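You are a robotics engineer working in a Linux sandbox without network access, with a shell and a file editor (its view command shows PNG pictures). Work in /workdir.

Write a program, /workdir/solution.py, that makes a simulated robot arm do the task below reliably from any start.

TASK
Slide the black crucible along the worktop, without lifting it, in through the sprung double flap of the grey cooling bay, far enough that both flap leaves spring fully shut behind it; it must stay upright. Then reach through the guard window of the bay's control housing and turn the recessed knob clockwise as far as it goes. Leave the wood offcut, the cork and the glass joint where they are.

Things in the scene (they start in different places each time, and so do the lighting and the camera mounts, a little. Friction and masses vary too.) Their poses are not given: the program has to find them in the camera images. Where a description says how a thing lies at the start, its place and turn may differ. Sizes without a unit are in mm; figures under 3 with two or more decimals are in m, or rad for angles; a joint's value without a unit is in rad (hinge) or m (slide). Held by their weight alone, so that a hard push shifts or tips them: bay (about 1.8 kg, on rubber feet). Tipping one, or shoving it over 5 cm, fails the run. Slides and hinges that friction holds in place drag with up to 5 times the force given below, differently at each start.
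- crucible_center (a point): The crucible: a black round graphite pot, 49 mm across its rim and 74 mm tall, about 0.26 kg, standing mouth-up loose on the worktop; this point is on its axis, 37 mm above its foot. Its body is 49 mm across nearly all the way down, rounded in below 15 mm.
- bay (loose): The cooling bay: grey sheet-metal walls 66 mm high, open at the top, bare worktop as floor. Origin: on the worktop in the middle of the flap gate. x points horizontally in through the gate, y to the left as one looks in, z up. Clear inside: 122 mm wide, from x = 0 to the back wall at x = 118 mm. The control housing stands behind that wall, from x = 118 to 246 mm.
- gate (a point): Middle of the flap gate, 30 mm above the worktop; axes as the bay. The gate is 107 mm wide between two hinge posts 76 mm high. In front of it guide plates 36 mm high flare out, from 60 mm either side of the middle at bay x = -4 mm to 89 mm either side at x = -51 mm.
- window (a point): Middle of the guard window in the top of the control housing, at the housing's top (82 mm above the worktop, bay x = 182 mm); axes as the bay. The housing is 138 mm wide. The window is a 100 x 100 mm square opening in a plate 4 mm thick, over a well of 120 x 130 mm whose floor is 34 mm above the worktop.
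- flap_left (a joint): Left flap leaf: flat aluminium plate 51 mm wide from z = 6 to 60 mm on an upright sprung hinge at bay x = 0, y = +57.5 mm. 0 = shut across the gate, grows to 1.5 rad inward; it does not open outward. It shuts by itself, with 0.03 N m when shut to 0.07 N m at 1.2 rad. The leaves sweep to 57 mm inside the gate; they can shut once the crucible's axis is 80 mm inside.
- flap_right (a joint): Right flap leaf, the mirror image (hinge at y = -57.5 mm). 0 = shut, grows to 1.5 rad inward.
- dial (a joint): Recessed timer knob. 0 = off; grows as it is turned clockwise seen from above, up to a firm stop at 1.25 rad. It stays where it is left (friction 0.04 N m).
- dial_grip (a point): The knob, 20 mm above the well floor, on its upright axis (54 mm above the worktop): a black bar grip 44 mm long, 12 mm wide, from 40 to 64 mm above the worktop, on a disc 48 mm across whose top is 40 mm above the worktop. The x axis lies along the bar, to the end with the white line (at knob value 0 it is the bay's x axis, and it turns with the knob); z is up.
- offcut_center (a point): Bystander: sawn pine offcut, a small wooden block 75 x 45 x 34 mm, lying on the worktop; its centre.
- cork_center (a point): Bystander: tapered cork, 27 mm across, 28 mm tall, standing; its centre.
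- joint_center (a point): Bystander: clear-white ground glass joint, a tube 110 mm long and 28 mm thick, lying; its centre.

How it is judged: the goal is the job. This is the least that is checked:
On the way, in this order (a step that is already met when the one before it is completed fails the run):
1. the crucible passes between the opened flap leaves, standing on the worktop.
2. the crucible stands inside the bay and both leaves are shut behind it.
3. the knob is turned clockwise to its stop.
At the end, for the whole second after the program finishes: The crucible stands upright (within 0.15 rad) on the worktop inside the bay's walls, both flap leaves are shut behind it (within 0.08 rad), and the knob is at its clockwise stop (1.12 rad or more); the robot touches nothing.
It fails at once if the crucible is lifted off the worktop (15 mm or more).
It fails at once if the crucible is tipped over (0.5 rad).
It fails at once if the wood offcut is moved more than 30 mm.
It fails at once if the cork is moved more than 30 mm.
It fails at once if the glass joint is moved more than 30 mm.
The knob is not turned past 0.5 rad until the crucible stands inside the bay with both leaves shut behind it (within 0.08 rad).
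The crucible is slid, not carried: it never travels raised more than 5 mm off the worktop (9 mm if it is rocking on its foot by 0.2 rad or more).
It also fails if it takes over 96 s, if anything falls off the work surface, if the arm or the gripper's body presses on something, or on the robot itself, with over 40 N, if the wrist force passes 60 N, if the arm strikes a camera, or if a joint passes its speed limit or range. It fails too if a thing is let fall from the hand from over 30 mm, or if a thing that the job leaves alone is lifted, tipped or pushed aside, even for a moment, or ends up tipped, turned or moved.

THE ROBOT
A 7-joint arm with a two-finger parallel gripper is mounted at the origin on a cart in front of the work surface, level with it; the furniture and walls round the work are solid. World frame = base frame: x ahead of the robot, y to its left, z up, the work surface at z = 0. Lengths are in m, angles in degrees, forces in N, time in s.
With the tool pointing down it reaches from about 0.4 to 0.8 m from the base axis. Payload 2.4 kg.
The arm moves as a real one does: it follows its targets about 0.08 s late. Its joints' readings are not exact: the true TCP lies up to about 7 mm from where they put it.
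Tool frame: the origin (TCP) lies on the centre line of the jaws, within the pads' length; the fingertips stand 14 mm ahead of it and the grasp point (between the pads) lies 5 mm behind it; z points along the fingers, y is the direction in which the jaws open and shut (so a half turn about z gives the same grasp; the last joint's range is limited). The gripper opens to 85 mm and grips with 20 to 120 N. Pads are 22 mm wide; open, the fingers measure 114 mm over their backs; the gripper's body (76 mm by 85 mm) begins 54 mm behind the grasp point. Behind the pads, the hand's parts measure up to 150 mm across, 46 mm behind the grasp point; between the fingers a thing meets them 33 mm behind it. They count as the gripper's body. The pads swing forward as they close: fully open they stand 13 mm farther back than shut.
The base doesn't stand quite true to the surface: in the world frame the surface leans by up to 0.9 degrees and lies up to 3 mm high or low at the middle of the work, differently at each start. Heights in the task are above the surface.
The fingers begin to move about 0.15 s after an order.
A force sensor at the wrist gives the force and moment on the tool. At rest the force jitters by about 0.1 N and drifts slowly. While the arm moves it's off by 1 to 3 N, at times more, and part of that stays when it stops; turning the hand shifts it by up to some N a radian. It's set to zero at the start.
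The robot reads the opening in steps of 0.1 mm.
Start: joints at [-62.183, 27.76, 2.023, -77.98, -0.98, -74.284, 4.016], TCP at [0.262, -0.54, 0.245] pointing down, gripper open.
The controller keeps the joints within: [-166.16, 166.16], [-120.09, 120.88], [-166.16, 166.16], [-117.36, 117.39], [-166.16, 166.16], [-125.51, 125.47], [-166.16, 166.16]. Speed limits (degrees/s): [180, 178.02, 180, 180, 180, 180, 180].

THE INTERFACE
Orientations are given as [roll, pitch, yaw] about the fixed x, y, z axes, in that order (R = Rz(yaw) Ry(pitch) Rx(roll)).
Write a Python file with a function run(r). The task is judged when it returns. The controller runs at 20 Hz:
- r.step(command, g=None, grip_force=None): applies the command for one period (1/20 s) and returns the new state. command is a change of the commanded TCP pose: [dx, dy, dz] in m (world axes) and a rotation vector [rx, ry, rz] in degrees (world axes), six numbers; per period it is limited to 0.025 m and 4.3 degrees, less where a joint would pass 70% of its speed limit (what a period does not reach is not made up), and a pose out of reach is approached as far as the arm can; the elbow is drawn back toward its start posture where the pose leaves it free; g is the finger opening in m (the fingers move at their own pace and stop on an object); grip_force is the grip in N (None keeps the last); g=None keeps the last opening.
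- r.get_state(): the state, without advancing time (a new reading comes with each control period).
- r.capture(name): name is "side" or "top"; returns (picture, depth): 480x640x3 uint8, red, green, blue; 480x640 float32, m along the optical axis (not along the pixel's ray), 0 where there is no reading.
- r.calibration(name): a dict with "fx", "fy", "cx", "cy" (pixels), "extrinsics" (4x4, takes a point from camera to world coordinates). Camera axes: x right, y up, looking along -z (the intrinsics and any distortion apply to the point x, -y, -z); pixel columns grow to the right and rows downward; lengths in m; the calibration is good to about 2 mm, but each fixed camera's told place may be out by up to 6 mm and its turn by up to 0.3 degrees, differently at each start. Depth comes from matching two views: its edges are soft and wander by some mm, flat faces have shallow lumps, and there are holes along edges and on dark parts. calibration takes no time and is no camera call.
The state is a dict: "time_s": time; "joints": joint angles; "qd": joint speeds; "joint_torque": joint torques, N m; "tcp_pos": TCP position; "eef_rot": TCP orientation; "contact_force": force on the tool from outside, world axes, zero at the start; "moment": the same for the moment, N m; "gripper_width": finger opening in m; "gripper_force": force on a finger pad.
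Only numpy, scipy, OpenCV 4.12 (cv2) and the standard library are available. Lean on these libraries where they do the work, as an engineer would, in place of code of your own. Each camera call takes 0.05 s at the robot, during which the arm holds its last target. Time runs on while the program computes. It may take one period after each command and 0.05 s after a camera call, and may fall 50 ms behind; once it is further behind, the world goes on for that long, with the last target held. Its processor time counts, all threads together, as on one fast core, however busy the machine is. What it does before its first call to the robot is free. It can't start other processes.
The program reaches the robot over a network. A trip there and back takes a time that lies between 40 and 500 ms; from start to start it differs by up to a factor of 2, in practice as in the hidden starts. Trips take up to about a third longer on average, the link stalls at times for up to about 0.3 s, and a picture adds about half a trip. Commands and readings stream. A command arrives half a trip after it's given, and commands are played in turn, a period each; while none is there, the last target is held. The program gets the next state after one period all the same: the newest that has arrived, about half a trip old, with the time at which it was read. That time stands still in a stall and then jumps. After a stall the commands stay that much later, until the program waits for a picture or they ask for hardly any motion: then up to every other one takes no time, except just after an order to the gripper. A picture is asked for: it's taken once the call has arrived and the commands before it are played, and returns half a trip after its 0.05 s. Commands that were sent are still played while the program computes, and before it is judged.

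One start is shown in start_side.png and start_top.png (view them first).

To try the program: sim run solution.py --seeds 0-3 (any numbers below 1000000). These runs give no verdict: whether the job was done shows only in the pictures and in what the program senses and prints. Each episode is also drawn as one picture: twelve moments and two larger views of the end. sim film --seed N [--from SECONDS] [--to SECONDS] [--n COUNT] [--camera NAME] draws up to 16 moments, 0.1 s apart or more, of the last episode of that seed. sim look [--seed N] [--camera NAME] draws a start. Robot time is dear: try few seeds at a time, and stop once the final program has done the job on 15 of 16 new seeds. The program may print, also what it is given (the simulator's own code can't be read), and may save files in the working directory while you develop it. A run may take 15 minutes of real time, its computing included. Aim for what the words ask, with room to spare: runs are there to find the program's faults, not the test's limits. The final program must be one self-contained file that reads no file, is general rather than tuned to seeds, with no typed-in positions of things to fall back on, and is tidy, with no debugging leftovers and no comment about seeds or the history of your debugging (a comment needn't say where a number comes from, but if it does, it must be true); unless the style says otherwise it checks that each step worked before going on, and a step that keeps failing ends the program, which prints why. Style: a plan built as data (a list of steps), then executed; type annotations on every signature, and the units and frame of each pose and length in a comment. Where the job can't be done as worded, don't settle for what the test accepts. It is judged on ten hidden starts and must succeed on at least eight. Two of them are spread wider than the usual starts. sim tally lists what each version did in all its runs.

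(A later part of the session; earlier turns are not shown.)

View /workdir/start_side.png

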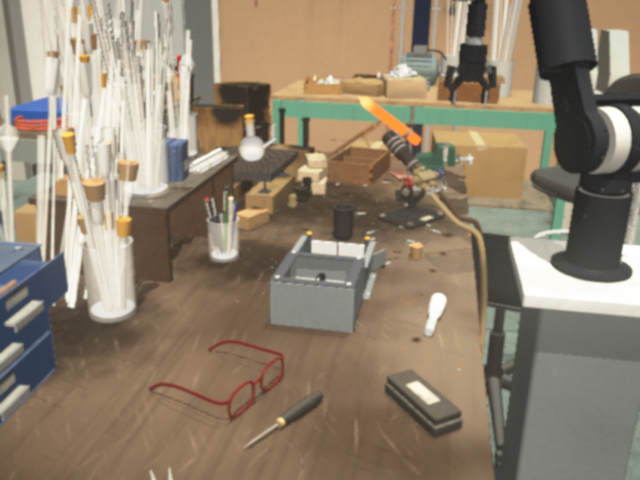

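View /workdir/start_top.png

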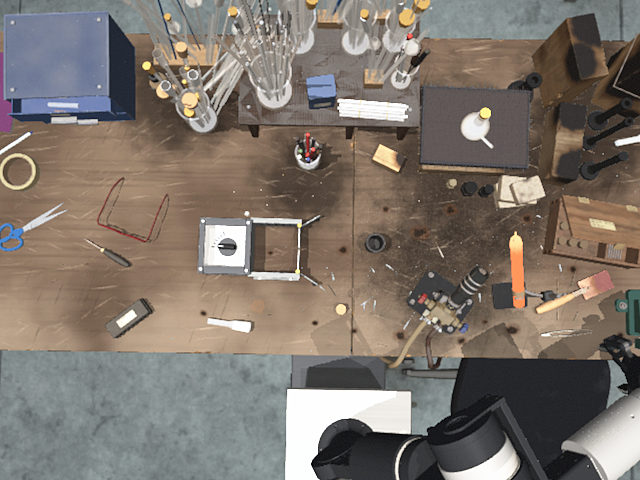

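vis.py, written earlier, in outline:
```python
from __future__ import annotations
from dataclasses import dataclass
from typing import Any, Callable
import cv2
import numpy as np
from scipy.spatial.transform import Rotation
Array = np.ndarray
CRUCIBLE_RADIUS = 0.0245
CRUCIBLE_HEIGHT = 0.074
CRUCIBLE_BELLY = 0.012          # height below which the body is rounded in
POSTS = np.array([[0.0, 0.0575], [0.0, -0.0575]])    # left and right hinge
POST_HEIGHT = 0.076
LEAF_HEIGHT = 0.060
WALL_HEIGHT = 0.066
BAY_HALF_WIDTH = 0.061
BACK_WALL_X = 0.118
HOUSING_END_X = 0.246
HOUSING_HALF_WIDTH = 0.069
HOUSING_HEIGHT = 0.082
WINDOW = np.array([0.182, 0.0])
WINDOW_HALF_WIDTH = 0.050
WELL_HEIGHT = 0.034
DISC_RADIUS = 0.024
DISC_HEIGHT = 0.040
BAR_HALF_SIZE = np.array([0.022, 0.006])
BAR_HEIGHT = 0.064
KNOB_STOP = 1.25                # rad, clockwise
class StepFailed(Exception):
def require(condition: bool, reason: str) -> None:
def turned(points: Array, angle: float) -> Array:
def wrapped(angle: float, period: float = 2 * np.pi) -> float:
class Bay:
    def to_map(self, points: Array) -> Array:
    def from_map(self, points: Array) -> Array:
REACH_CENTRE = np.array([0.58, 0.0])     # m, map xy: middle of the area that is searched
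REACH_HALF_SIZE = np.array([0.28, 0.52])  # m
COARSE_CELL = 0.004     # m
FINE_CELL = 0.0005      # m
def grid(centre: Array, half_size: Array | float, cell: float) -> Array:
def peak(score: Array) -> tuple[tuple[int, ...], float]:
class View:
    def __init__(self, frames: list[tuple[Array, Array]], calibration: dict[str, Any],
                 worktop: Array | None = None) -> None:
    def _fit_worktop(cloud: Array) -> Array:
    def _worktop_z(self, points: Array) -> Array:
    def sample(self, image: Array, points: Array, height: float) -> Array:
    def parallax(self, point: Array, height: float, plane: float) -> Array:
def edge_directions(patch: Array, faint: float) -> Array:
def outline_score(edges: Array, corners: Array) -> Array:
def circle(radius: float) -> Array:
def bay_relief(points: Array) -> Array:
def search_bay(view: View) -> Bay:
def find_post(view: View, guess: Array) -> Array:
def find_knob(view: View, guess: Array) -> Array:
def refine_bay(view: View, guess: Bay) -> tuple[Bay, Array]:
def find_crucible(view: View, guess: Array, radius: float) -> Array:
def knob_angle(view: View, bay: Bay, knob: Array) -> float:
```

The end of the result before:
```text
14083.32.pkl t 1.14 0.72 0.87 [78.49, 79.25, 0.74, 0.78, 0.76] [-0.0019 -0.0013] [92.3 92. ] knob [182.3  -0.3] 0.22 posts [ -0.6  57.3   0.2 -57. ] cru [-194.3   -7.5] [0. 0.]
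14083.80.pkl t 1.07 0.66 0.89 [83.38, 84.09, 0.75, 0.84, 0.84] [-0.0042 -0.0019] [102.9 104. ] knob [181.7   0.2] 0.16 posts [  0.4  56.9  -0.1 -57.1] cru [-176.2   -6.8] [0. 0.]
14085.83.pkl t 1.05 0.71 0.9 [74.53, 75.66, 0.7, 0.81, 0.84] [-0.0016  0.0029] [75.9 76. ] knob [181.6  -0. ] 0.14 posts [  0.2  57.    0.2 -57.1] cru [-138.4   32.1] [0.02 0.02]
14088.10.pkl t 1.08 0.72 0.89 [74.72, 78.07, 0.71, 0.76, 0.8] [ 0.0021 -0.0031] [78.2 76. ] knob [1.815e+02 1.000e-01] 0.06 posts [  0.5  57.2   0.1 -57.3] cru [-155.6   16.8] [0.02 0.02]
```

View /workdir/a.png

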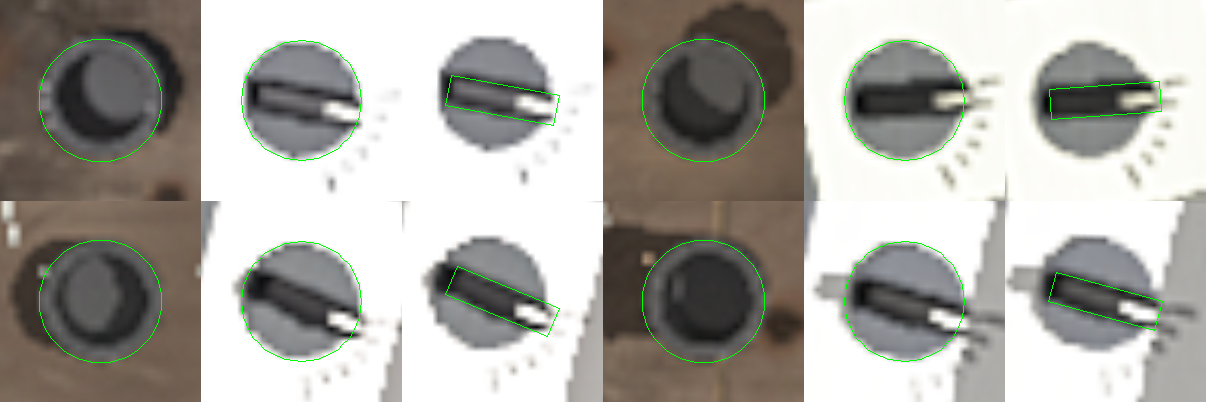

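```bash
cd /workdir; cat > p_arm.py <<'E'

# ---------------------------------------------------------------------------- arm

PERIOD = 0.05           # s
TRAVEL_SPEED = 0.25     # m/s, mean
TURN_SPEED = 0.9        # rad/s, mean
SLIDE_SPEED = 0.04      # m/s, mean
PRESS_FORCE = 5.0       # N, keeps the crucible's foot on the worktop
PRESS_GAIN = 0.0002     # m/s per N
BLOCKED_FORCE = 15.0    # N
STILL_SPEED = 0.5       # degrees/s, of the fastest joint


def eased(duration: float) -> Array:
    """Progress (0 to 1) at each period of a smooth move that takes duration (s)."""
    time = np.linspace(0.0, 1.0, max(int(np.ceil(duration / PERIOD)), 4) + 1)[1:]
    return time * time * (3 - 2 * time)


class Arm:
    """Moves the downward-pointing tool. Positions are of the TCP (m, robot frame); yaw (rad) is
    the direction of the tool's x axis, which is square to the direction in which the jaws shut."""

    def __init__(self, robot: Any) -> None:
        self.robot = robot
        self.state = robot.get_state()
        self.position = np.array(self.state["tcp_pos"])                      # as commanded
        self.rotation = Rotation.from_euler("xyz", self.state["eef_rot"], degrees=True)
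        self.yaw = float(np.radians(self.state["eef_rot"][2]))
        self.force_zero = np.zeros(3)
        self.moment_zero = np.zeros(3)

    @property
    def force(self) -> Array:
        """Force on the tool (N, robot axes) since the last tare."""
        return self.state["contact_force"] - self.force_zero

    @property
    def moment(self) -> Array:
        """Moment on the tool (N m, robot axes) since the last tare."""
        return self.state["moment"] - self.moment_zero

    def command(self, position: Array, yaw: float) -> None:
        """Spend one period on the way to a nearby pose."""
        rotation = Rotation.from_euler("xyz", [np.pi, 0.0, yaw])
        turn = (rotation * self.rotation.inv()).as_rotvec(degrees=True)
        self.state = self.robot.step(np.concatenate([position - self.position, turn]))
        self.position, self.rotation, self.yaw = np.array(position), rotation, yaw

    def hold(self, duration: float) -> list[dict[str, Any]]:
        """Stay put until the robot's clock has run for duration (s); returns the states."""
        end, states = self.state["time_s"] + duration, []
        while self.state["time_s"] < end:
            self.command(self.position, self.yaw)
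            states.append(self.state)
        return states

    def settle(self) -> None:
        """Wait until the commands that are on their way have been played and the arm is still."""
        self.hold(0.25)
        for _ in range(20):
            if all(np.abs(state["qd"]).max() < STILL_SPEED for state in self.hold(0.09)):
                return

    def tare(self) -> None:
        states = self.hold(0.19)
        self.force_zero = np.mean([state["contact_force"] for state in states], axis=0)
        self.moment_zero = np.mean([state["moment"] for state in states], axis=0)

    def glide(self, position: Array, yaw: float | None = None, speed: float = TRAVEL_SPEED,
              force_limit: float = np.inf) -> None:
        """Send a straight move at a mean speed (m/s); backs off at force_limit (N)."""
        start, start_yaw = self.position, self.yaw
        turn = 0.0 if yaw is None else yaw - start_yaw
        for s in eased(max(np.linalg.norm(position - start) / speed, abs(turn) / TURN_SPEED)):
            self.command(start + s * (position - start), start_yaw + s * turn)
            if np.linalg.norm(self.force) > force_limit:
                self.glide(start)
                raise StepFailed("the hand ran into something")

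    def move(self, position: Array, yaw: float | None = None, speed: float = TRAVEL_SPEED,
             force_limit: float = np.inf) -> None:
        """Glide to a pose and make sure that the arm has got there."""
        self.glide(position, yaw, speed, force_limit)
        self.settle()
        lag = np.linalg.norm(self.state["tcp_pos"] - position)
        if lag > 0.003:
            self.hold(0.5)
            lag = np.linalg.norm(self.state["tcp_pos"] - position)
        require(lag < 0.003, f"the arm stopped {lag * 1000:.0f} mm short of its target")

    def set_fingers(self, opening: float, grip_force: float | None = None) -> None:
        """Order a finger opening (m) and grip (N) without waiting for it."""
        self.state = self.robot.step(np.zeros(6), opening, grip_force)

    def move_fingers(self, opening: float, grip_force: float | None = None) -> float:
        """Order a finger opening (m) and grip (N); returns the opening (m) they stop at."""
        self.set_fingers(opening, grip_force)
        self.hold(0.55)
        for _ in range(20):
            before = self.state["gripper_width"]
            self.hold(0.14)
            if abs(self.state["gripper_width"] - before) < 0.0003:
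                break
        return float(self.state["gripper_width"])

    def press_rate(self) -> float:
        """Upward speed (m/s) that brings the load on the worktop to PRESS_FORCE."""
        return float(np.clip(PRESS_GAIN * (self.force[2] - PRESS_FORCE), -0.002, 0.004))

    def press_down(self) -> None:
        """Lean the held thing on the worktop."""
        for _ in range(60):
            if self.force[2] > 0.6 * PRESS_FORCE:
                return
            self.command(self.position + [0.0, 0.0, self.press_rate() * PERIOD], self.yaw)
        raise StepFailed("the worktop is not felt under the crucible")

    def slide(self, goal: Array, slope: Array) -> None:
        """Drag the held thing to goal (m, robot xy) over a worktop of roughly slope (dz/dxy)."""
        start = self.position[:2]
        for s in eased(np.linalg.norm(goal - start) / SLIDE_SPEED):
            step = start + s * (goal - start) - self.position[:2]
            rise = step @ slope + self.press_rate() * PERIOD
            self.command(self.position + np.append(step, rise), self.yaw)
            require(np.linalg.norm(self.force[:2]) < BLOCKED_FORCE, "the crucible is blocked")
        self.settle()

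    def touch_down(self, lowest: float) -> float:
        """Creep down, not below lowest (m, robot z); returns the TCP's z (m) at the contact."""
        while self.force[2] < 4.0:
            require(self.position[2] > lowest, "the fingertips found nothing to touch")
            self.command(self.position - [0.0, 0.0, 0.006 * PERIOD], self.yaw)
        return float(self.state["tcp_pos"][2])

    def twist_to_stop(self, expected: float) -> float:
        """Turn the held knob clockwise to a stop about expected (rad) away, giving way to
        sideways forces; returns the turn made (rad)."""
        start = self.yaw
        while start - self.yaw < expected + 0.25:
            remaining = expected - (start - self.yaw)
            rate = np.clip(1.5 * (remaining - 0.05), 0.1, 0.45)              # rad/s
            side = self.force[:2]
            give = 0.0005 * side * max(0.0, 1.0 - 3.0 / (np.linalg.norm(side) + 1e-9))   # m/s
            self.command(self.position + np.append(give, 0.0) * PERIOD, self.yaw - rate * PERIOD)
            if self.moment[2] > STOP_MOMENT:
                break
        return start - self.yaw

E
cat > p_job.py <<'E'

# ---------------------------------------------------------------------------- job

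# Heights of the TCP (m, robot z). The fingertips are up to FINGERTIP_REACH lower.
FINGERTIP_REACH = 0.014
TRANSIT_Z = 0.33        # over the bench clutter
HOVER_Z = 0.125         # over the bay and the crucible
LOW_GRIP_Z = 0.049      # low on the crucible, so that a finger shifts it and does not tip it
HIGH_GRIP_Z = 0.061     # high enough for the knuckles to pass over the hinge posts
LOOKOUT = np.array([0.42, -0.14, 0.31])     # m, robot: the arm hides nothing from the top camera

# Places of the crucible's axis (m, bay xy).
SEARCH_CENTRE = np.array([-0.19, 0.0])
SEARCH_RADIUS = 0.15
STAGING = np.array([-0.095, 0.0])
BERTH = np.array([0.086, 0.0])
INSIDE_X = 0.080

FULL_OPENING = 0.085    # m
BAY_OPENING = 0.068     # m, the fingers stay clear of the bay's walls
KNOB_OPENING = 0.030    # m, the fingertips stay over the knob's disc
STOP_MOMENT = 0.35      # N m, more than the knob's friction
LEAF_SHUT = 0.08        # rad


class Job:
    """What is known about the scene, and the actions and checks that the plan is made of."""

    def __init__(self, robot: Any) -> None:
        self.robot = robot
        self.arm = Arm(robot)
        self.view: View
        self.bay: Bay
        self.knob = np.zeros(2)         # m, map xy
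        self.knob_value = 0.0           # rad
        self.crucible = np.zeros(2)     # m, map xy
        self.shift = np.zeros(2)        # m, robot xy minus map xy

    def capture(self, worktop: Array | None = None) -> View:
        frames = [self.robot.capture("top") for _ in range(2)]
        self.arm.hold(PERIOD)
        return View(frames, self.robot.calibration("top"), worktop)

    def over(self, point: Array, z: float) -> Array:
        """TCP position (m, robot) at robot z (m) over a map xy point (m)."""
        return np.append(point + self.shift, z)

    def hand_yaw(self) -> float:
        """Yaw (rad) that sets the jaws across the bay and leaves the wrist room to turn."""
        return np.pi / 2 + wrapped(self.bay.yaw - np.pi / 2, np.pi)

    def rise(self, z: float) -> None:
        """Go straight up to at least robot z (m)."""
        if self.arm.position[2] < z:
            self.arm.glide(np.append(self.arm.position[:2], z), speed=0.15)

    def look_again(self) -> None:
        """Take the hand out of the way and find the bay afresh."""
        self.rise(HOVER_Z + 0.04)
        self.arm.glide(LOOKOUT)
        self.view = self.capture(self.view.worktop)
        self.bay, self.knob = refine_bay(self.view, self.bay)

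    def pinch_crucible(self) -> None:
        self.arm.tare()
        width = self.arm.move_fingers(0.0, 40.0)
        require(abs(width - 2 * CRUCIBLE_RADIUS) < 0.005,
                f"the fingers shut to {width * 1000:.0f} mm, not on the crucible")

    def grasp_crucible(self, z: float) -> None:
        """Come down from the lookout or from above, grip at robot z (m) and lean on it."""
        self.arm.set_fingers(FULL_OPENING)
        self.arm.move(self.over(self.crucible, HOVER_Z), self.hand_yaw())
        self.arm.tare()
        self.arm.move(self.over(self.crucible, z), speed=0.06, force_limit=10.0)
        self.pinch_crucible()
        self.arm.press_down()

    def drag_crucible(self, place: Array) -> None:
        """Slide the held crucible to place (m, bay xy)."""
        self.arm.slide(self.bay.to_map(place) + self.shift, self.view.worktop[:2])

    def survey(self) -> None:
        self.view = self.capture()
        self.bay, self.knob = refine_bay(self.view, search_bay(self.view))
        self.crucible = find_crucible(self.view, self.bay.to_map(SEARCH_CENTRE), SEARCH_RADIUS)

    def approach(self) -> None:
        self.rise(TRANSIT_Z)
        self.arm.glide(self.over(self.crucible, TRANSIT_Z), self.hand_yaw())

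    def stage_crucible(self) -> None:
        """Slide it to the front of the gate and centre it under the TCP with a crosswise pinch."""
        self.grasp_crucible(LOW_GRIP_Z)
        self.drag_crucible(STAGING)
        self.arm.move_fingers(FULL_OPENING)
        self.arm.move(self.arm.position, self.hand_yaw() - np.pi / 2)
        self.pinch_crucible()
        self.arm.move_fingers(FULL_OPENING)
        held_at = self.arm.state["tcp_pos"][:2]
        self.look_again()
        self.crucible = find_crucible(self.view, held_at - self.shift, 0.04)
        self.shift = held_at - self.crucible
        print("shift", self.shift, self.bay.from_map(self.crucible))

    def push_crucible_in(self) -> None:
        self.grasp_crucible(HIGH_GRIP_Z)
        self.drag_crucible(STAGING * 0.8)
        self.drag_crucible(BERTH)
        self.arm.move_fingers(BAY_OPENING)
        held_at = self.arm.state["tcp_pos"][:2]
        self.look_again()
        self.crucible = find_crucible(self.view, held_at - self.shift, 0.03)
        self.shift = held_at - self.crucible
        print("shift", self.shift, self.bay.from_map(self.crucible), leaf_angles(self.view, self.bay))

    def turn_knob(self) -> None:
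        self.knob_value = knob_angle(self.view, self.bay, self.knob)
        self.arm.set_fingers(KNOB_OPENING)
        self.arm.glide(self.over(self.knob, HOVER_Z + 0.02), self.hand_yaw() - self.knob_value)
        self.arm.move(self.over(self.knob, DISC_HEIGHT + FINGERTIP_REACH + 0.014), speed=0.08)
        self.arm.tare()
        z = self.arm.touch_down(DISC_HEIGHT + FINGERTIP_REACH - 0.016)
        self.arm.move(self.over(self.knob, z + 0.006))
        self.arm.tare()
        width = self.arm.move_fingers(0.0, 30.0)
        turn = self.arm.twist_to_stop(KNOB_STOP - self.knob_value)
        self.arm.settle()
        print("knob", z, width, self.knob_value, turn)
        self.arm.move_fingers(KNOB_OPENING)
        self.look_again()
        print(knob_angle(self.view, self.bay, self.knob), self.bay)


def run(r: Any) -> None:
    job = Job(r)
    for f in (job.survey, job.approach, job.stage_crucible, job.push_crucible_in, job.turn_knob):
        f()
        print(f.__name__, job.arm.state["time_s"], job.bay)
E
cat > wrap.py <<'E'

import pickle as _p, time as _t, traceback as _tb
_run = run
class _Rec:
    def __init__(s, r): s.r=r; s.log=[]; s.pics=[]
    def step(s, c, g=None, f=None):
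        st=s.r.step(c,g,f); s.log.append((np.array(c),g,st)); return st
    def get_state(s): return s.r.get_state()
    def capture(s,n):
        x=s.r.capture(n); s.pics.append(x); return x
    def calibration(s,n): return s.r.calibration(n)
def run(r):
    q=_Rec(r); s0=r.get_state()
    try: _run(q)
    except Exception: print(_tb.format_exc())
    n=f'/workdir/data/r{_t.time():.2f}.pkl'; print(n)
    _p.dump(dict(log=q.log,pics=q.pics,top=q.pics[:2],s0=s0,top_cal=r.calibration('top')),open(n,'wb'))
E
cat > mk.sh <<'E'
cat p_head.py p_vis.py p_arm.py p_job.py > solution.py; cat solution.py wrap.py > dbg.py; cp solution.py vis.py
E
cat > plot.py <<'E'
import pickle,sys,cv2,numpy as np
o=pickle.load(open(sys.argv[1],'rb'));L=o['log']
t=np.array([s['time_s'] for *_,s in L]);G=lambda k:np.array([s[k] for *_,s in L])
cmd=o['s0']['tcp_pos']+np.cumsum([c[:3] for c,*_ in L],0)
t0,t1=(float(sys.argv[2]),float(sys.argv[3])) if len(sys.argv)>2 else (0,t[-1])
m=(t>=t0)&(t<=t1)
def panel(Y,name,lo=None,hi=None):
    Y=Y.reshape(len(t),-1)[m];im=np.full((200,1600,3),255,'u1')
    lo=Y.min() if lo is None else lo;hi=Y.max()+1e-9 if hi is None else hi
    X=(t[m]-t0)/(t1-t0)*1540+55
    for k in np.linspace(lo,hi,5):
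        y=int(190-(k-lo)/(hi-lo)*180);cv2.line(im,(55,y),(1600,y),(220,)*3);cv2.putText(im,'%.3g'%k,(0,y+4),0,.4,(0,0,0))
    for k in np.arange(np.ceil(t0),t1,2 if t1-t0>25 else 1):
        x=int((k-t0)/(t1-t0)*1540+55);cv2.line(im,(x,0),(x,200),(230,)*3);cv2.putText(im,'%d'%k,(x,198),0,.4,(0,0,0))
    for j in range(Y.shape[1]):
        cv2.polylines(im,[np.c_[X,190-(np.clip(Y[:,j],lo,hi)-lo)/(hi-lo)*180].astype('i4')],False,[(0,0,255),(0,160,0),(255,0,0)][j%3],1,cv2.LINE_AA)
    cv2.putText(im,name,(70,20),0,.6,(0,0,0));return im
cv2.imwrite('a.png',np.vstack([panel(G('contact_force'),'F'),panel(G('moment'),'M'),panel(np.c_[cmd[:,2],G('tcp_pos')[:,2]]*1e3,'z cmd/meas',44,72),panel((G('tcp_pos')-cmd)*1e3,'err',-4,4),panel(np.c_[G('gripper_width')*1e3,G('gripper_force')],'grip'),panel(G('eef_rot')[:,2],'yaw'),panel(abs(G('qd')).max(1),'qd',0,4)]))
E
sh mk.sh; sim run dbg.py --seeds 0
```

```text
seed 0: ran (63.86 s, 1.48 s of it while the program computed)
  peaks (forces smoothed over 0.04 s; joint_speed as a share of its limit): {'wrist_N': 12.87, 'joint_speed': 0.36}
  printed:
    survey 0.5667 Bay(origin=array([0.54063259, 0.21144834]), yaw=1.3249779325458704)
    approach 4.7167 Bay(origin=array([0.54063259, 0.21144834]), yaw=1.3249779325458704)
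    shift [-0.006  0.004] [-0.09781755 -0.0068113 ]
    stage_crucible 24.6917 Bay(origin=array([0.54062072, 0.21151853]), yaw=1.326661785440884)
    shift [-0.0095  0.003 ] [ 0.08816537 -0.00262964] [0.02 0.02]
    push_crucible_in 43.1833 Bay(origin=array([0.54066747, 0.21156233]), yaw=1.3259856674105035)
    knob 0.05827414949399439 0.011127999999999999 0.13999999999999985 1.1379621596593548
    1.1999999999999993 Bay(origin=array([0.53932461, 0.21095022]), yaw=1.313695330442938)
    turn_knob 62.1667 Bay(origin=array([0.53932461, 0.21095022]), yaw=1.313695330442938)
    /workdir/data/r1799214608.57.pkl
seed 0 drawn, picture: /workdir/pics/film_5_0.png
1 run
```

View /workdir/pics/film_5_0.png

```bash
cd /workdir; python3 plot.py data/r1799214608.57.pkl
```

View /workdir/a.png

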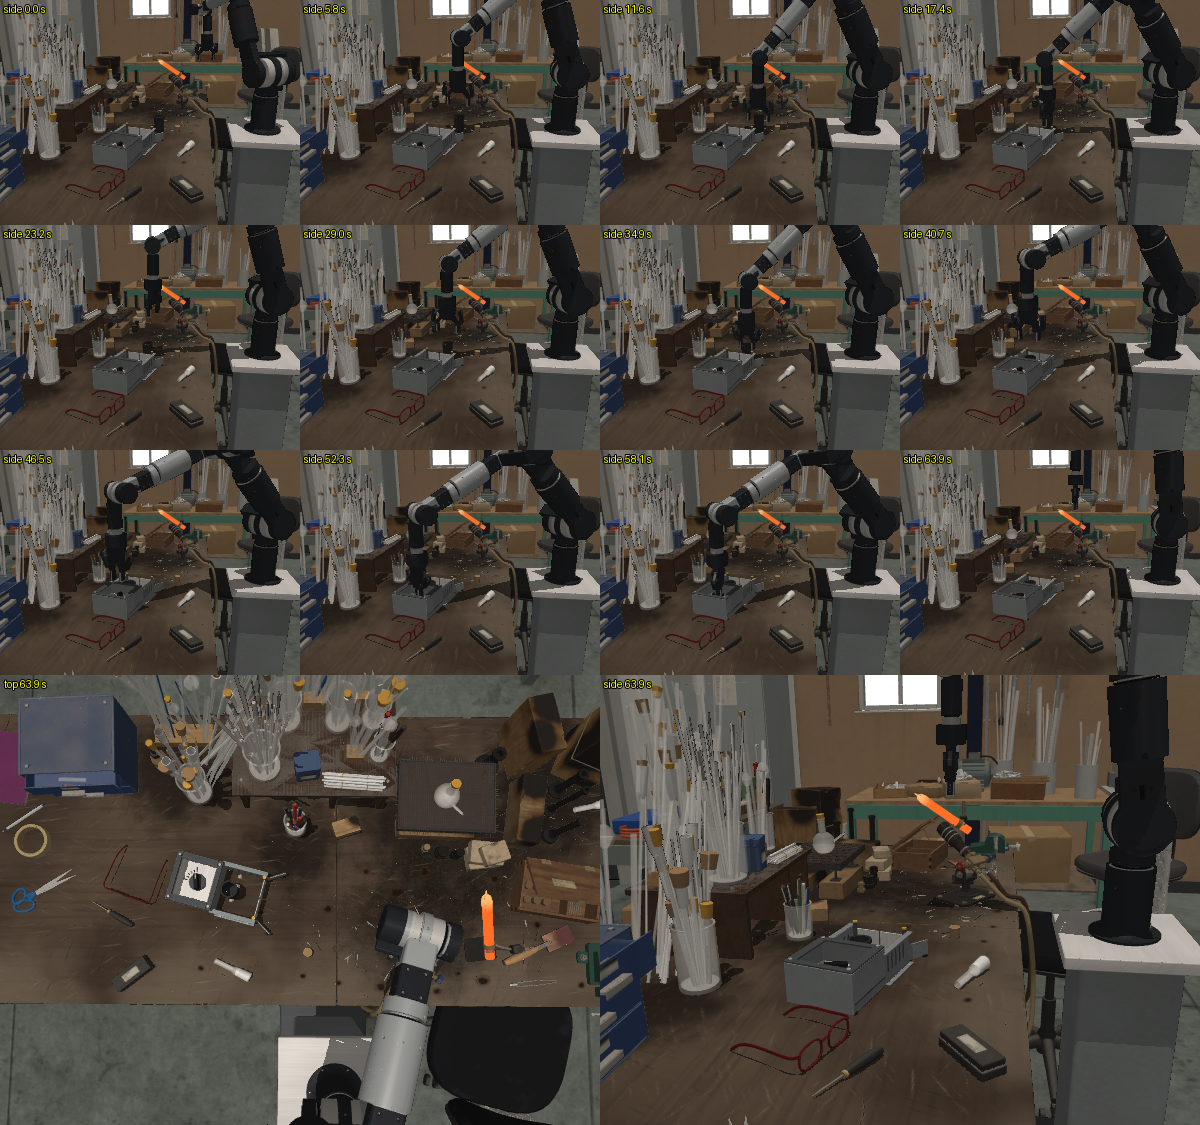

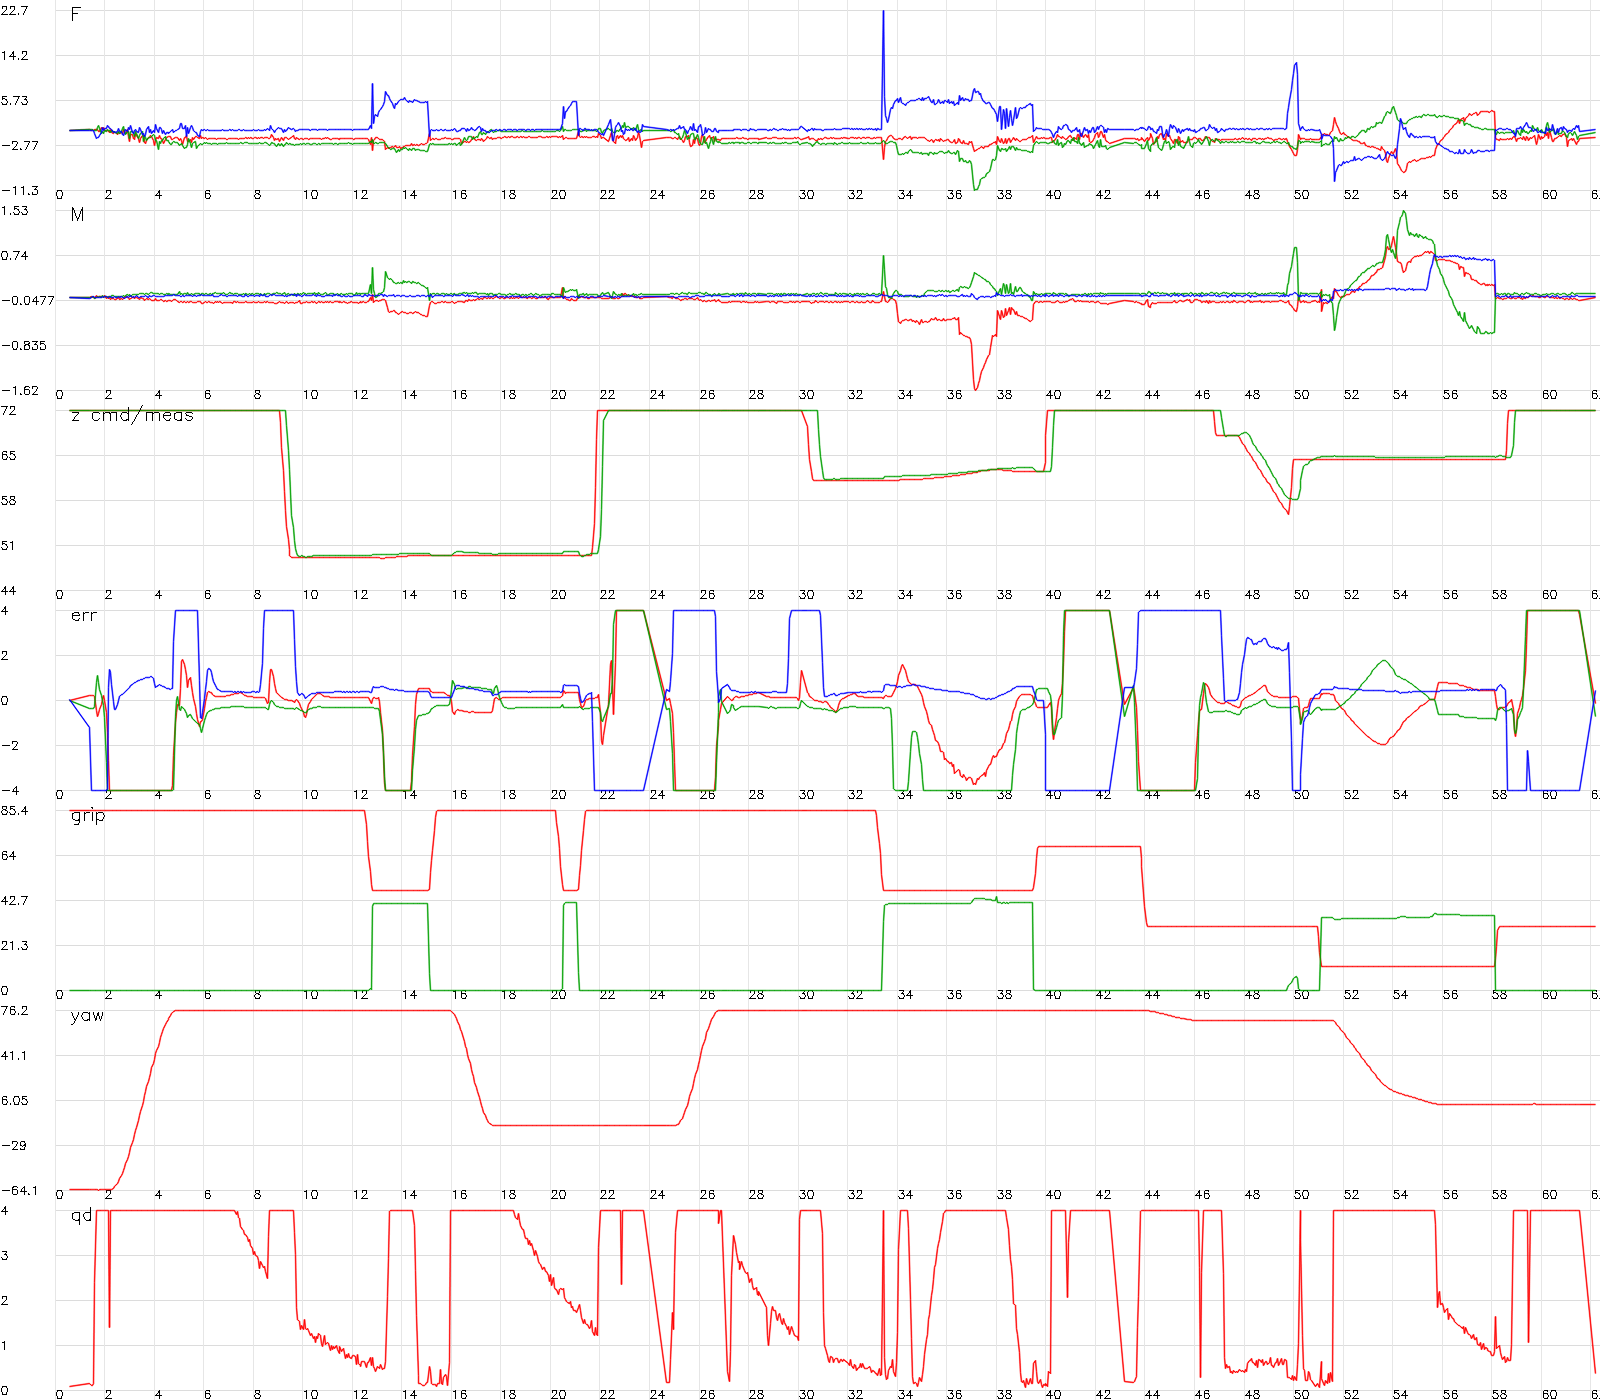

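```bash
cd /workdir; cat > dump.py <<'E'
import pickle,sys,numpy as np
np.set_printoptions(suppress=True,linewidth=200,precision=2)
o=pickle.load(open(sys.argv[1],'rb'));L=o['log']
cmd=o['s0']['tcp_pos']+np.cumsum([c[:3] for c,*_ in L],0)
for i,((c,g,s),p) in enumerate(zip(L,cmd)):
    if float(sys.argv[2])<s['time_s']<float(sys.argv[3]) and i%int(sys.argv[4])==0:
        print('%.2f'%s['time_s'],(p*1e3).round(1),(s['tcp_pos']*1e3).round(1),s['eef_rot'][2].round(1),s['contact_force'].round(1),s['moment'].round(2),round(s['gripper_width']*1e3,1),round(s['gripper_force']))
E
f=data/r1799214608.57.pkl; python3 dump.py $f 32.9 39.8 2; echo; python3 dump.py $f 49 58.5 3
cat > pics.py <<'E'
import pickle,sys,cv2,numpy as np
from vis import *
rows=[]
for f in sys.argv[1:]:
  o=pickle.load(open(f,'rb'));P=o['pics'];row=[]
  v=View(P[:2],o['top_cal']);b=refine_bay(v,search_bay(v))[0]
  for i in range(0,len(P),2)[-3:]:
    v=View(P[i:i+2],o['top_cal'],v.worktop)
    im=np.ascontiguousarray(np.mean([x for x,_ in P[i:i+2]],0).astype('u1')[...,::-1])
    row.append(v.sample(im,b.to_map(grid(np.array([.06,0]),np.array([.2,.08]),.0007)),.064).transpose(1,0,2)[::-1])
  while len(row)<3: row.append(row[0]*0)
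  rows.append(np.hstack(row))
cv2.imwrite('b.png',np.vstack(rows))
E
python3 pics.py $f; sim film --seed 0 --from 35.5 --to 39.5 --n 6 --camera side
```

View /workdir/b.png

```text
32.92 [517.6 119.   61. ] [517.7 118.6  61.4] 76.0 [-1.5 -2.5  0.2] [-0.09  0.04  0.03] 85.0 0
33.01 [517.6 119.   61. ] [517.7 118.6  61.4] 76.0 [-1.6 -2.5  0.2] [-0.07  0.06  0.03] 85.0 0
33.12 [517.6 119.   61. ] [517.7 118.6  61.4] 76.0 [-1.5 -2.4  0.3] [-0.09  0.05  0.02] 85.0 0
33.22 [517.6 119.   61. ] [517.7 118.6  61.4] 76.0 [-1.4 -2.4  0.4] [-0.08  0.06  0.02] 77.3 0
33.31 [517.6 119.   61. ] [517.7 118.6  61.4] 76.0 [-1.4 -2.4  0.2] [-0.07  0.05  0.03] 64.6 0
33.42 [517.6 119.   61. ] [517.6 118.6  61.4] 76.0 [-5.4 -1.9 22.7] [0.1  0.73 0.04] 47.4 32
33.52 [517.6 119.   61. ] [517.8 118.6  61.7] 76.0 [-2.1 -2.4  2.9] [-0.08  0.19  0.03] 47.1 41
33.62 [517.6 119.   61. ] [517.7 118.6  61.7] 76.0 [-1.5 -2.4  1.4] [-0.09  0.05  0.04] 47.1 41
33.72 [517.6 119.   61. ] [517.7 118.6  61.7] 76.0 [-1.1 -2.1  3.9] [-0.03 -0.01  0.02] 47.1 41
33.81 [517.5 120.6  61. ] [517.7 118.6  61.7] 76.0 [-1.2 -2.1  4.2] [-0.02  0.03  0.02] 47.1 41
33.92 [517.2 124.9  61. ] [517.7 118.6  61.6] 76.0 [-1.8 -2.3  5.6] [-0.05  0.11  0.03] 47.1 41
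34.01 [516.9 130.4  61.1] [517.8 118.8  61.6] 76.0 [-1.7 -3.8  6. ] [-0.29  0.1   0.04] 47.1 41
34.12 [516.6 135.9  61.1] [517.9 121.4  61.7] 75.9 [-1.5 -4.6  6.3] [-0.46  0.06  0.03] 47.1 41
34.22 [516.3 140.1  61.2] [517.9 125.8  61.8] 75.9 [-1.7 -4.4  5.1] [-0.4   0.03  0.04] 47.1 41
34.33 [516.3 141.8  61.2] [517.6 131.7  61.8] 75.9 [-1.3 -4.2  4.7] [-0.39  0.02  0.02] 47.1 41
34.42 [516.3 141.8  61.2] [517.2 136.6  61.8] 75.9 [-1.6 -4.3  5.2] [-0.41  0.02  0.04] 47.1 41
34.52 [516.3 141.8  61.2] [517.  139.5  61.9] 75.9 [-1.2 -3.6  5.7] [-0.39  0.03  0.03] 47.1 41
34.62 [516.3 141.8  61.2] [516.9 140.4  61.9] 75.9 [-1.4 -4.2  5.7] [-0.42  0.01  0.02] 47.1 41
34.73 [516.3 141.8  61.2] [516.9 140.4  61.9] 75.9 [-1.3 -4.2  5.7] [-0.44  0.01  0.03] 47.1 41
34.82 [516.3 142.1  61.2] [516.9 140.4  61.9] 75.9 [-1.5 -4.3  5.9] [-0.42  0.04  0.02] 47.1 41
34.92 [516.5 142.9  61.2] [517.  140.5  61.9] 75.9 [-1.4 -4.4  6.1] [-0.47  0.    0.01] 47.1 41
35.01 [516.9 144.2  61.3] [517.  140.7  61.9] 75.9 [-1.4 -4.5  6.3] [-0.45  0.04  0.03] 47.1 41
35.12 [517.3 146.1  61.3] [517.  141.3  61.9] 76.0 [-1.4 -4.4  6. ] [-0.42  0.06  0.04] 47.1 41
35.23 [517.9 148.4  61.3] [517.2 142.5  61.9] 76.0 [-1.8 -4.5  6.2] [-0.45  0.12  0.04] 47.1 41
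35.32 [518.6 151.1  61.4] [517.5 143.9  61.9] 76.0 [-2.  -4.3  6.1] [-0.42  0.13  0.03] 47.1 41
35.42 [519.4 154.2  61.4] [518.  145.8  61.9] 75.9 [-2.  -4.3  5.2] [-0.38  0.12  0.03] 47.1 41
35.52 [520.2 157.7  61.4] [518.6 148.   61.9] 75.9 [-1.9 -4.2  5. ] [-0.39  0.11  0.03] 47.1 41
35.62 [521.2 161.6  61.5] [519.3 150.7  61.9] 75.8 [-1.9 -4.3  5.3] [-0.41  0.1   0.03] 47.1 41
35.72 [522.2 165.8  61.5] [520.1 154.5  62. ] 75.9 [-2.  -3.9  5.5] [-0.39  0.12  0.04] 47.1 41
35.82 [523.3 170.3  61.5] [521.  158.3  62. ] 75.9 [-1.9 -4.   5.5] [-0.4   0.12  0.04] 47.1 41
35.90 [524.5 175.   61.6] [521.9 161.6  62. ] 75.9 [-1.8 -4.3  5.6] [-0.4   0.1   0.01] 47.1 41
36.01 [525.8 180.   61.6] [523.  166.2  62. ] 75.9 [-1.8 -4.2  5.3] [-0.39  0.1   0.02] 47.1 41
36.12 [527.1 185.1  61.7] [524.2 171.2  62.1] 75.9 [-2.1 -4.2  5.1] [-0.38  0.09  0.03] 47.1 41
36.22 [528.4 190.5  61.7] [525.5 176.1  62.1] 75.9 [-2.2 -4.5  5.1] [-0.37  0.11  0.03] 47.1 41
36.30 [529.8 196.   61.8] [526.5 180.3  62.1] 75.9 [-1.8 -4.2  4.7] [-0.35  0.1   0.02] 47.1 41
36.42 [531.2 201.6  61.8] [528.  186.5  62.2] 75.9 [-2.4 -3.7  5.3] [-0.39  0.14  0.01] 47.1 41
36.52 [532.6 207.3  61.9] [529.4 192.5  62.2] 75.9 [-1.6 -5.8  6.6] [-0.65  0.18  0.01] 47.1 41
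36.62 [534.  213.1  61.9] [530.6 197.   62.3] 75.9 [-2.5 -5.4  6.2] [-0.66  0.18  0.05] 47.1 41
36.72 [535.5 218.9  62. ] [532.  202.5  62.3] 75.9 [-2.4 -5.9  5.7] [-0.67  0.18  0.02] 47.1 41
36.81 [536.9 224.7  62.1] [533.4 207.7  62.3] 75.9 [-2.4 -6.   5.8] [-0.69  0.18  0.03] 47.1 41
36.92 [538.4 230.5  62.1] [534.9 213.9  62.4] 75.9 [-2.  -5.7  5.5] [-0.71  0.17  0.02] 47.1 41
37.02 [539.8 236.3  62.2] [536.3 219.7  62.4] 75.9 [-2.  -6.4  5.6] [-0.83  0.25  0.07] 47.1 41
37.12 [541.2 242.   62.3] [537.5 224.   62.5] 75.8 [ -3.9 -11.3   7.8] [-1.6   0.44  0.  ] 47.1 43
37.23 [542.6 247.5  62.3] [539.1 229.   62.5] 75.8 [ -3.6 -11.3   7.4] [-1.57  0.4  -0.03] 47.1 44
37.32 [543.9 252.9  62.4] [540.5 234.5  62.5] 75.8 [ -3.4 -10.3   6.7] [-1.45  0.38 -0.  ] 47.1 44
37.42 [545.3 258.2  62.5] [541.9 240.6  62.6] 75.8 [-3.  -9.1  6.2] [-1.3   0.35  0.01] 47.1 43
37.52 [546.5 263.3  62.6] [543.3 246.5  62.6] 75.8 [-3.1 -8.9  5.4] [-1.18  0.31 -0.  ] 47.1 43
37.62 [547.7 268.1  62.6] [544.6 252.2  62.7] 75.8 [-3.  -8.1  5. ] [-1.08  0.27  0.01] 47.1 43
37.73 [548.9 272.7  62.7] [546.  258.1  62.7] 75.8 [-2.7 -7.7  5.3] [-0.99  0.26  0.02] 47.1 43
37.83 [550.  277.1  62.7] [547.4 263.7  62.7] 75.9 [-2.6 -5.5  4.2] [-0.67  0.18  0.02] 47.1 43
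37.92 [551.  281.1  62.7] [548.4 269.2  62.8] 75.9 [-2.3 -5.8  3.8] [-0.66  0.15  0.03] 47.1 43
38.02 [551.9 284.8  62.7] [549.4 274.3  62.8] 76.0 [-2.7 -4.8  3. ] [-0.69  0.1   0.08] 47.1 44
38.12 [552.7 288.1  62.7] [550.5 279.9  62.9] 76.0 [-2.  -3.9  4.5] [-0.33  0.11  0.05] 47.1 42
38.22 [553.4 291.1  62.7] [551.3 283.4  62.9] 76.1 [-1.5 -3.4  0.2] [-0.22  0.05  0.03] 47.1 41
38.32 [554.1 293.6  62.6] [552.2 286.7  62.9] 76.0 [-2.2 -3.6  3.3] [-0.34  0.18  0.02] 47.1 41
38.42 [554.6 295.6  62.6] [553.1 289.8  62.9] 76.0 [-2.4 -3.9  4.1] [-0.32  0.23  0.03] 47.1 42
38.52 [555.  297.2  62.5] [553.9 292.4  62.9] 76.0 [-1.6 -3.   2.4] [-0.17  0.1   0.03] 47.1 42
38.60 [555.3 298.3  62.5] [554.3 294.1  62.9] 76.0 [-1.9 -3.   2.2] [-0.17  0.07  0.03] 47.1 42
38.71 [555.4 298.9  62.4] [554.9 296.   63. ] 76.0 [-1.4 -3.1  1.8] [-0.22  0.06  0.03] 47.1 41
38.82 [555.4 299.   62.4] [555.3 297.5  63. ] 76.0 [-1.6 -3.2  2.2] [-0.25  0.09  0.02] 47.1 41
38.92 [555.4 299.   62.4] [555.6 298.3  63. ] 76.0 [-2.1 -3.7  4.1] [-0.32  0.18  0.03] 47.1 42
39.02 [555.4 299.   62.4] [555.6 298.5  63. ] 76.0 [-2.  -3.8  4.1] [-0.34  0.14  0.04] 47.1 42
39.10 [555.4 299.   62.4] [555.6 298.5  63. ] 76.0 [-1.7 -3.7  4.3] [-0.35  0.09  0.02] 47.1 42
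39.23 [555.4 299.   62.4] [555.6 298.6  63. ] 76.0 [-1.7 -3.9  4.6] [-0.37  0.05  0.02] 47.1 42
39.32 [555.4 299.   62.4] [555.6 298.6  63. ] 76.0 [-1.4 -4.1  4.9] [-0.41  0.02  0.03] 47.1 42
39.42 [555.4 299.   62.4] [555.6 298.7  63. ] 76.0 [-1.1 -4.   4.7] [-0.4  -0.06  0.03] 47.1 42
39.52 [555.4 299.   62.4] [555.5 298.9  62.8] 76.0 [-2.3 -2.8 -0.1] [-0.12  0.09  0.02] 48.5 0
39.62 [555.4 299.   62.4] [555.1 299.4  62.4] 76.1 [-1.2 -2.2  0.5] [-0.08  0.06  0.03] 62.6 0
39.72 [555.4 299.   62.4] [555.1 299.5  62.4] 76.1 [-1.5 -2.4  0.3] [-0.09  0.05  0.03] 68.0 0

49.10 [575.1 390.6  59.9] [575.3 390.4  62.2] 67.9 [-1.6 -2.3  0.2] [-0.07  0.06  0.02] 30.0 0
49.25 [575.1 390.6  59. ] [575.3 390.3  61.3] 67.9 [-1.8 -2.2  0.3] [-0.08  0.06  0.04] 30.0 0
49.39 [575.1 390.6  58.1] [575.2 390.3  60.4] 67.9 [-1.6 -2.3  0.3] [-0.07  0.08  0.01] 30.0 0
49.56 [575.1 390.6  57.2] [575.2 390.3  59.4] 67.9 [-1.6 -2.3  0.3] [-0.08  0.06  0.02] 30.0 0
49.70 [575.1 390.6  56.3] [575.2 390.3  58.6] 67.9 [-1.6 -2.4  0.4] [-0.1   0.05  0.03] 30.0 0
49.85 [575.1 390.6  57. ] [575.2 390.3  58.2] 68.0 [-3.  -2.8  5.7] [-0.13  0.42  0.04] 30.0 3
50.00 [575.1 390.6  64.3] [575.3 390.3  58.1] 68.0 [-4.4 -3.5 10.8] [-0.2   0.76  0.06] 30.1 5
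50.16 [575.1 390.6  64.3] [575.2 390.3  58.1] 68.0 [-3.6 -3.  10.6] [-0.16  0.61  0.05] 30.1 5
50.29 [575.1 390.6  64.3] [574.1 389.5  61. ] 68.0 [-1.6 -2.5  0.1] [-0.09  0.08  0.01] 30.0 0
50.44 [575.1 390.6  64.3] [574.8 390.1  63.4] 68.0 [-1.6 -2.1  0.2] [-0.09  0.06  0.02] 30.0 0
50.60 [575.1 390.6  64.3] [574.9 390.1  63.7] 67.9 [-1.7 -2.1  0.2] [-0.09  0.05  0.02] 30.0 0
50.73 [575.1 390.6  64.3] [575.2 390.   64.2] 67.9 [-1.7 -2.2  0.2] [-0.08  0.06  0.02] 30.0 0
50.90 [575.1 390.6  64.3] [575.2 390.3  64.5] 67.9 [-1.8 -2.3  0. ] [-0.06  0.07  0.01] 30.0 0
51.05 [575.1 390.6  64.3] [575.2 390.3  64.6] 68.0 [-1.7 -2.2  0.1] [-0.09  0.07  0.02] 17.9 0
51.21 [575.1 390.6  64.3] [575.4 390.2  64.7] 67.9 [-0.9 -2.7 -0.7] [-0.09  0.05 -0.04] 11.1 35
51.35 [575.1 390.6  64.3] [575.4 390.2  64.7] 67.9 [-0.8 -2.6 -1.1] [-0.11  0.03 -0.07] 11.1 35
51.50 [575.1 390.6  64.3] [575.4 390.2  64.7] 67.9 [-0.4 -2.2 -1.2] [-0.03 -0.05 -0.04] 11.1 34
51.66 [575.1 390.6  64.3] [575.3 390.2  64.9] 66.9 [ 2.4 -1.2 -9.7] [ 0.15 -0.59  0.12] 11.1 33
51.81 [575.2 390.6  64.3] [575.  390.3  64.8] 63.5 [ 0.4 -2.  -6.6] [ 0.03 -0.13  0.12] 11.1 34
51.95 [575.2 390.6  64.3] [574.8 390.4  64.8] 59.9 [-0.7 -1.9 -6.7] [ 0.02 -0.01  0.12] 11.1 34
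52.10 [575.2 390.6  64.3] [574.6 390.6  64.8] 56.0 [-0.9 -1.4 -6.1] [0.04 0.1  0.14] 11.1 34
52.25 [575.2 390.6  64.3] [574.4 390.7  64.8] 52.2 [-1.4 -1.3 -6. ] [0.05 0.16 0.13] 11.1 34
52.40 [575.2 390.6  64.3] [574.2 390.9  64.7] 48.4 [-1.8 -1.2 -5.7] [0.09 0.26 0.12] 11.1 34
52.55 [575.2 390.6  64.3] [574.  391.   64.7] 44.7 [-1.9 -1.1 -5.5] [0.14 0.3  0.13] 11.1 34
52.70 [575.2 390.6  64.3] [573.8 391.2  64.7] 40.8 [-2.4 -0.4 -5.5] [0.19 0.38 0.13] 11.1 34
52.85 [575.2 390.6  64.3] [573.7 391.4  64.7] 37.0 [-2.3 -0.  -5.1] [0.24 0.44 0.13] 11.1 34
53.00 [575.2 390.6  64.3] [573.5 391.6  64.7] 33.1 [-3.1  0.3 -5. ] [0.29 0.51 0.14] 11.1 34
53.16 [575.2 390.6  64.3] [573.4 391.9  64.7] 29.0 [-3.1  0.7 -4.8] [0.38 0.54 0.14] 11.1 34
53.29 [575.2 390.6  64.3] [573.3 392.1  64.7] 25.6 [-3.2  0.8 -5.4] [0.43 0.56 0.13] 11.1 34
53.45 [575.1 390.7  64.3] [573.2 392.3  64.7] 21.7 [-3.7  1.4 -4.6] [0.49 0.61 0.14] 11.1 34
53.60 [575.1 390.7  64.3] [573.1 392.5  64.7] 18.7 [-3.5  1.8 -5.7] [0.53 0.6  0.14] 11.1 34
53.76 [575.  390.9  64.3] [573.1 392.6  64.7] 16.2 [-5.6  3.4 -4.3] [0.86 1.06 0.15] 11.1 34
53.90 [574.9 391.1  64.3] [573.2 392.6  64.7] 14.4 [-4.3  3.2 -4.6] [0.85 0.83 0.13] 11.1 34
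54.05 [574.8 391.3  64.3] [573.2 392.7  64.7] 12.9 [-4.3  4.5 -4.6] [1.06 0.79 0.15] 11.1 34
54.20 [574.7 391.6  64.3] [573.3 392.6  64.6] 11.7 [-6.2  2.  -2.6] [0.62 1.18 0.13] 11.1 34
54.34 [574.5 391.7  64.3] [573.3 392.7  64.6] 10.8 [-7.6  1.8  1.7] [0.58 1.42 0.14] 11.1 35
54.51 [574.2 391.9  64.3] [573.3 392.8  64.6] 9.9 [-7.8  1.2  0.6] [0.47 1.46 0.13] 11.1 35
54.66 [574.  392.   64.3] [573.3 392.8  64.6] 9.0 [-5.9  2.1 -1.3] [0.63 1.08 0.15] 11.1 34
54.80 [573.8 392.2  64.3] [573.3 392.8  64.6] 8.2 [-5.7  2.2 -1. ] [0.68 1.1  0.15] 11.1 34
54.95 [573.7 392.3  64.3] [573.2 392.9  64.6] 7.3 [-5.8  2.6 -1.1] [0.71 1.11 0.14] 11.1 34
55.10 [573.5 392.5  64.3] [573.2 392.9  64.6] 6.5 [-5.6  2.6 -1.2] [0.74 1.09 0.14] 11.1 34
55.25 [573.4 392.7  64.3] [573.2 393.   64.6] 5.6 [-5.3  2.9 -1.1] [0.77 1.03 0.14] 11.1 34
55.40 [573.3 392.9  64.3] [573.2 393.   64.6] 4.7 [-5.1  3.  -1.2] [0.81 1.03 0.19] 11.1 34
55.54 [573.2 393.   64.3] [573.2 393.1  64.7] 4.0 [-5.1  2.9 -1.3] [0.79 1.02 0.48] 11.1 35
55.69 [573.2 393.   64.3] [573.2 393.   64.7] 3.1 [-4.8  2.9 -1.2] [0.75 0.92 0.75] 11.1 36
55.85 [573.2 393.   64.3] [574.  392.4  64.7] 2.8 [-2.7  2.7 -2.4] [0.67 0.52 0.7 ] 11.1 36
56.00 [573.2 393.   64.3] [574.  392.4  64.7] 2.7 [-1.6  2.6 -3. ] [0.66 0.37 0.7 ] 11.1 36
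56.15 [573.2 393.   64.3] [573.9 392.4  64.7] 2.7 [-0.8  2.6 -3.4] [0.65 0.2  0.72] 11.1 36
56.30 [573.2 393.   64.3] [573.9 392.4  64.7] 2.7 [-0.1  2.5 -4. ] [0.65 0.03 0.73] 11.1 36
56.46 [573.2 393.   64.3] [573.9 392.4  64.7] 2.7 [ 0.8  2.5 -4.1] [ 0.6  -0.13  0.72] 11.1 36
56.61 [573.2 393.   64.3] [573.9 392.4  64.7] 2.7 [ 1.7  2.3 -4.4] [ 0.59 -0.27  0.72] 11.1 36
56.75 [573.2 393.   64.3] [573.8 392.3  64.7] 2.7 [ 2.   1.9 -4.4] [ 0.54 -0.33  0.71] 11.1 36
56.90 [573.2 393.   64.3] [573.8 392.3  64.7] 2.7 [ 1.7  1.  -3.7] [ 0.36 -0.27  0.69] 11.1 35
57.05 [573.2 393.   64.3] [573.7 392.3  64.7] 2.7 [ 2.9  1.2 -4.3] [ 0.41 -0.51  0.66] 11.1 35
57.20 [573.2 393.   64.3] [573.7 392.2  64.7] 2.7 [ 2.7  0.7 -3.6] [ 0.31 -0.49  0.67] 11.1 35
57.35 [573.2 393.   64.3] [573.7 392.2  64.7] 2.7 [ 3.4  0.5 -4.1] [ 0.29 -0.61  0.67] 11.1 35
57.50 [573.2 393.   64.3] [573.6 392.2  64.7] 2.7 [ 3.1  0.4 -3.8] [ 0.23 -0.57  0.67] 11.1 35
57.66 [573.2 393.   64.3] [573.6 392.2  64.7] 2.7 [ 3.6  0.2 -4. ] [ 0.24 -0.63  0.66] 11.1 35
57.81 [573.2 393.   64.3] [573.6 392.2  64.7] 2.7 [ 3.5  0.2 -3.8] [ 0.22 -0.61  0.65] 11.1 35
57.95 [573.2 393.   64.3] [573.6 392.2  64.7] 2.7 [ 3.5  0.2 -3.8] [ 0.2  -0.61  0.65] 11.1 35
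58.11 [573.2 393.   64.3] [573.6 392.2  64.7] 2.7 [ 3.5  0.2 -3.9] [ 0.22 -0.62  0.65] 11.1 35
58.25 [573.2 393.   64.3] [572.8 392.6  64.8] 2.6 [-1.8 -0.3  0.1] [-0.01  0.07  0.02] 28.2 0
58.40 [573.2 393.   64.3] [572.8 392.7  64.9] 2.7 [-1.7 -0.4  0.3] [-0.02  0.06  0.02] 30.0 0
picture: /workdir/pics/part_0_0.png
```

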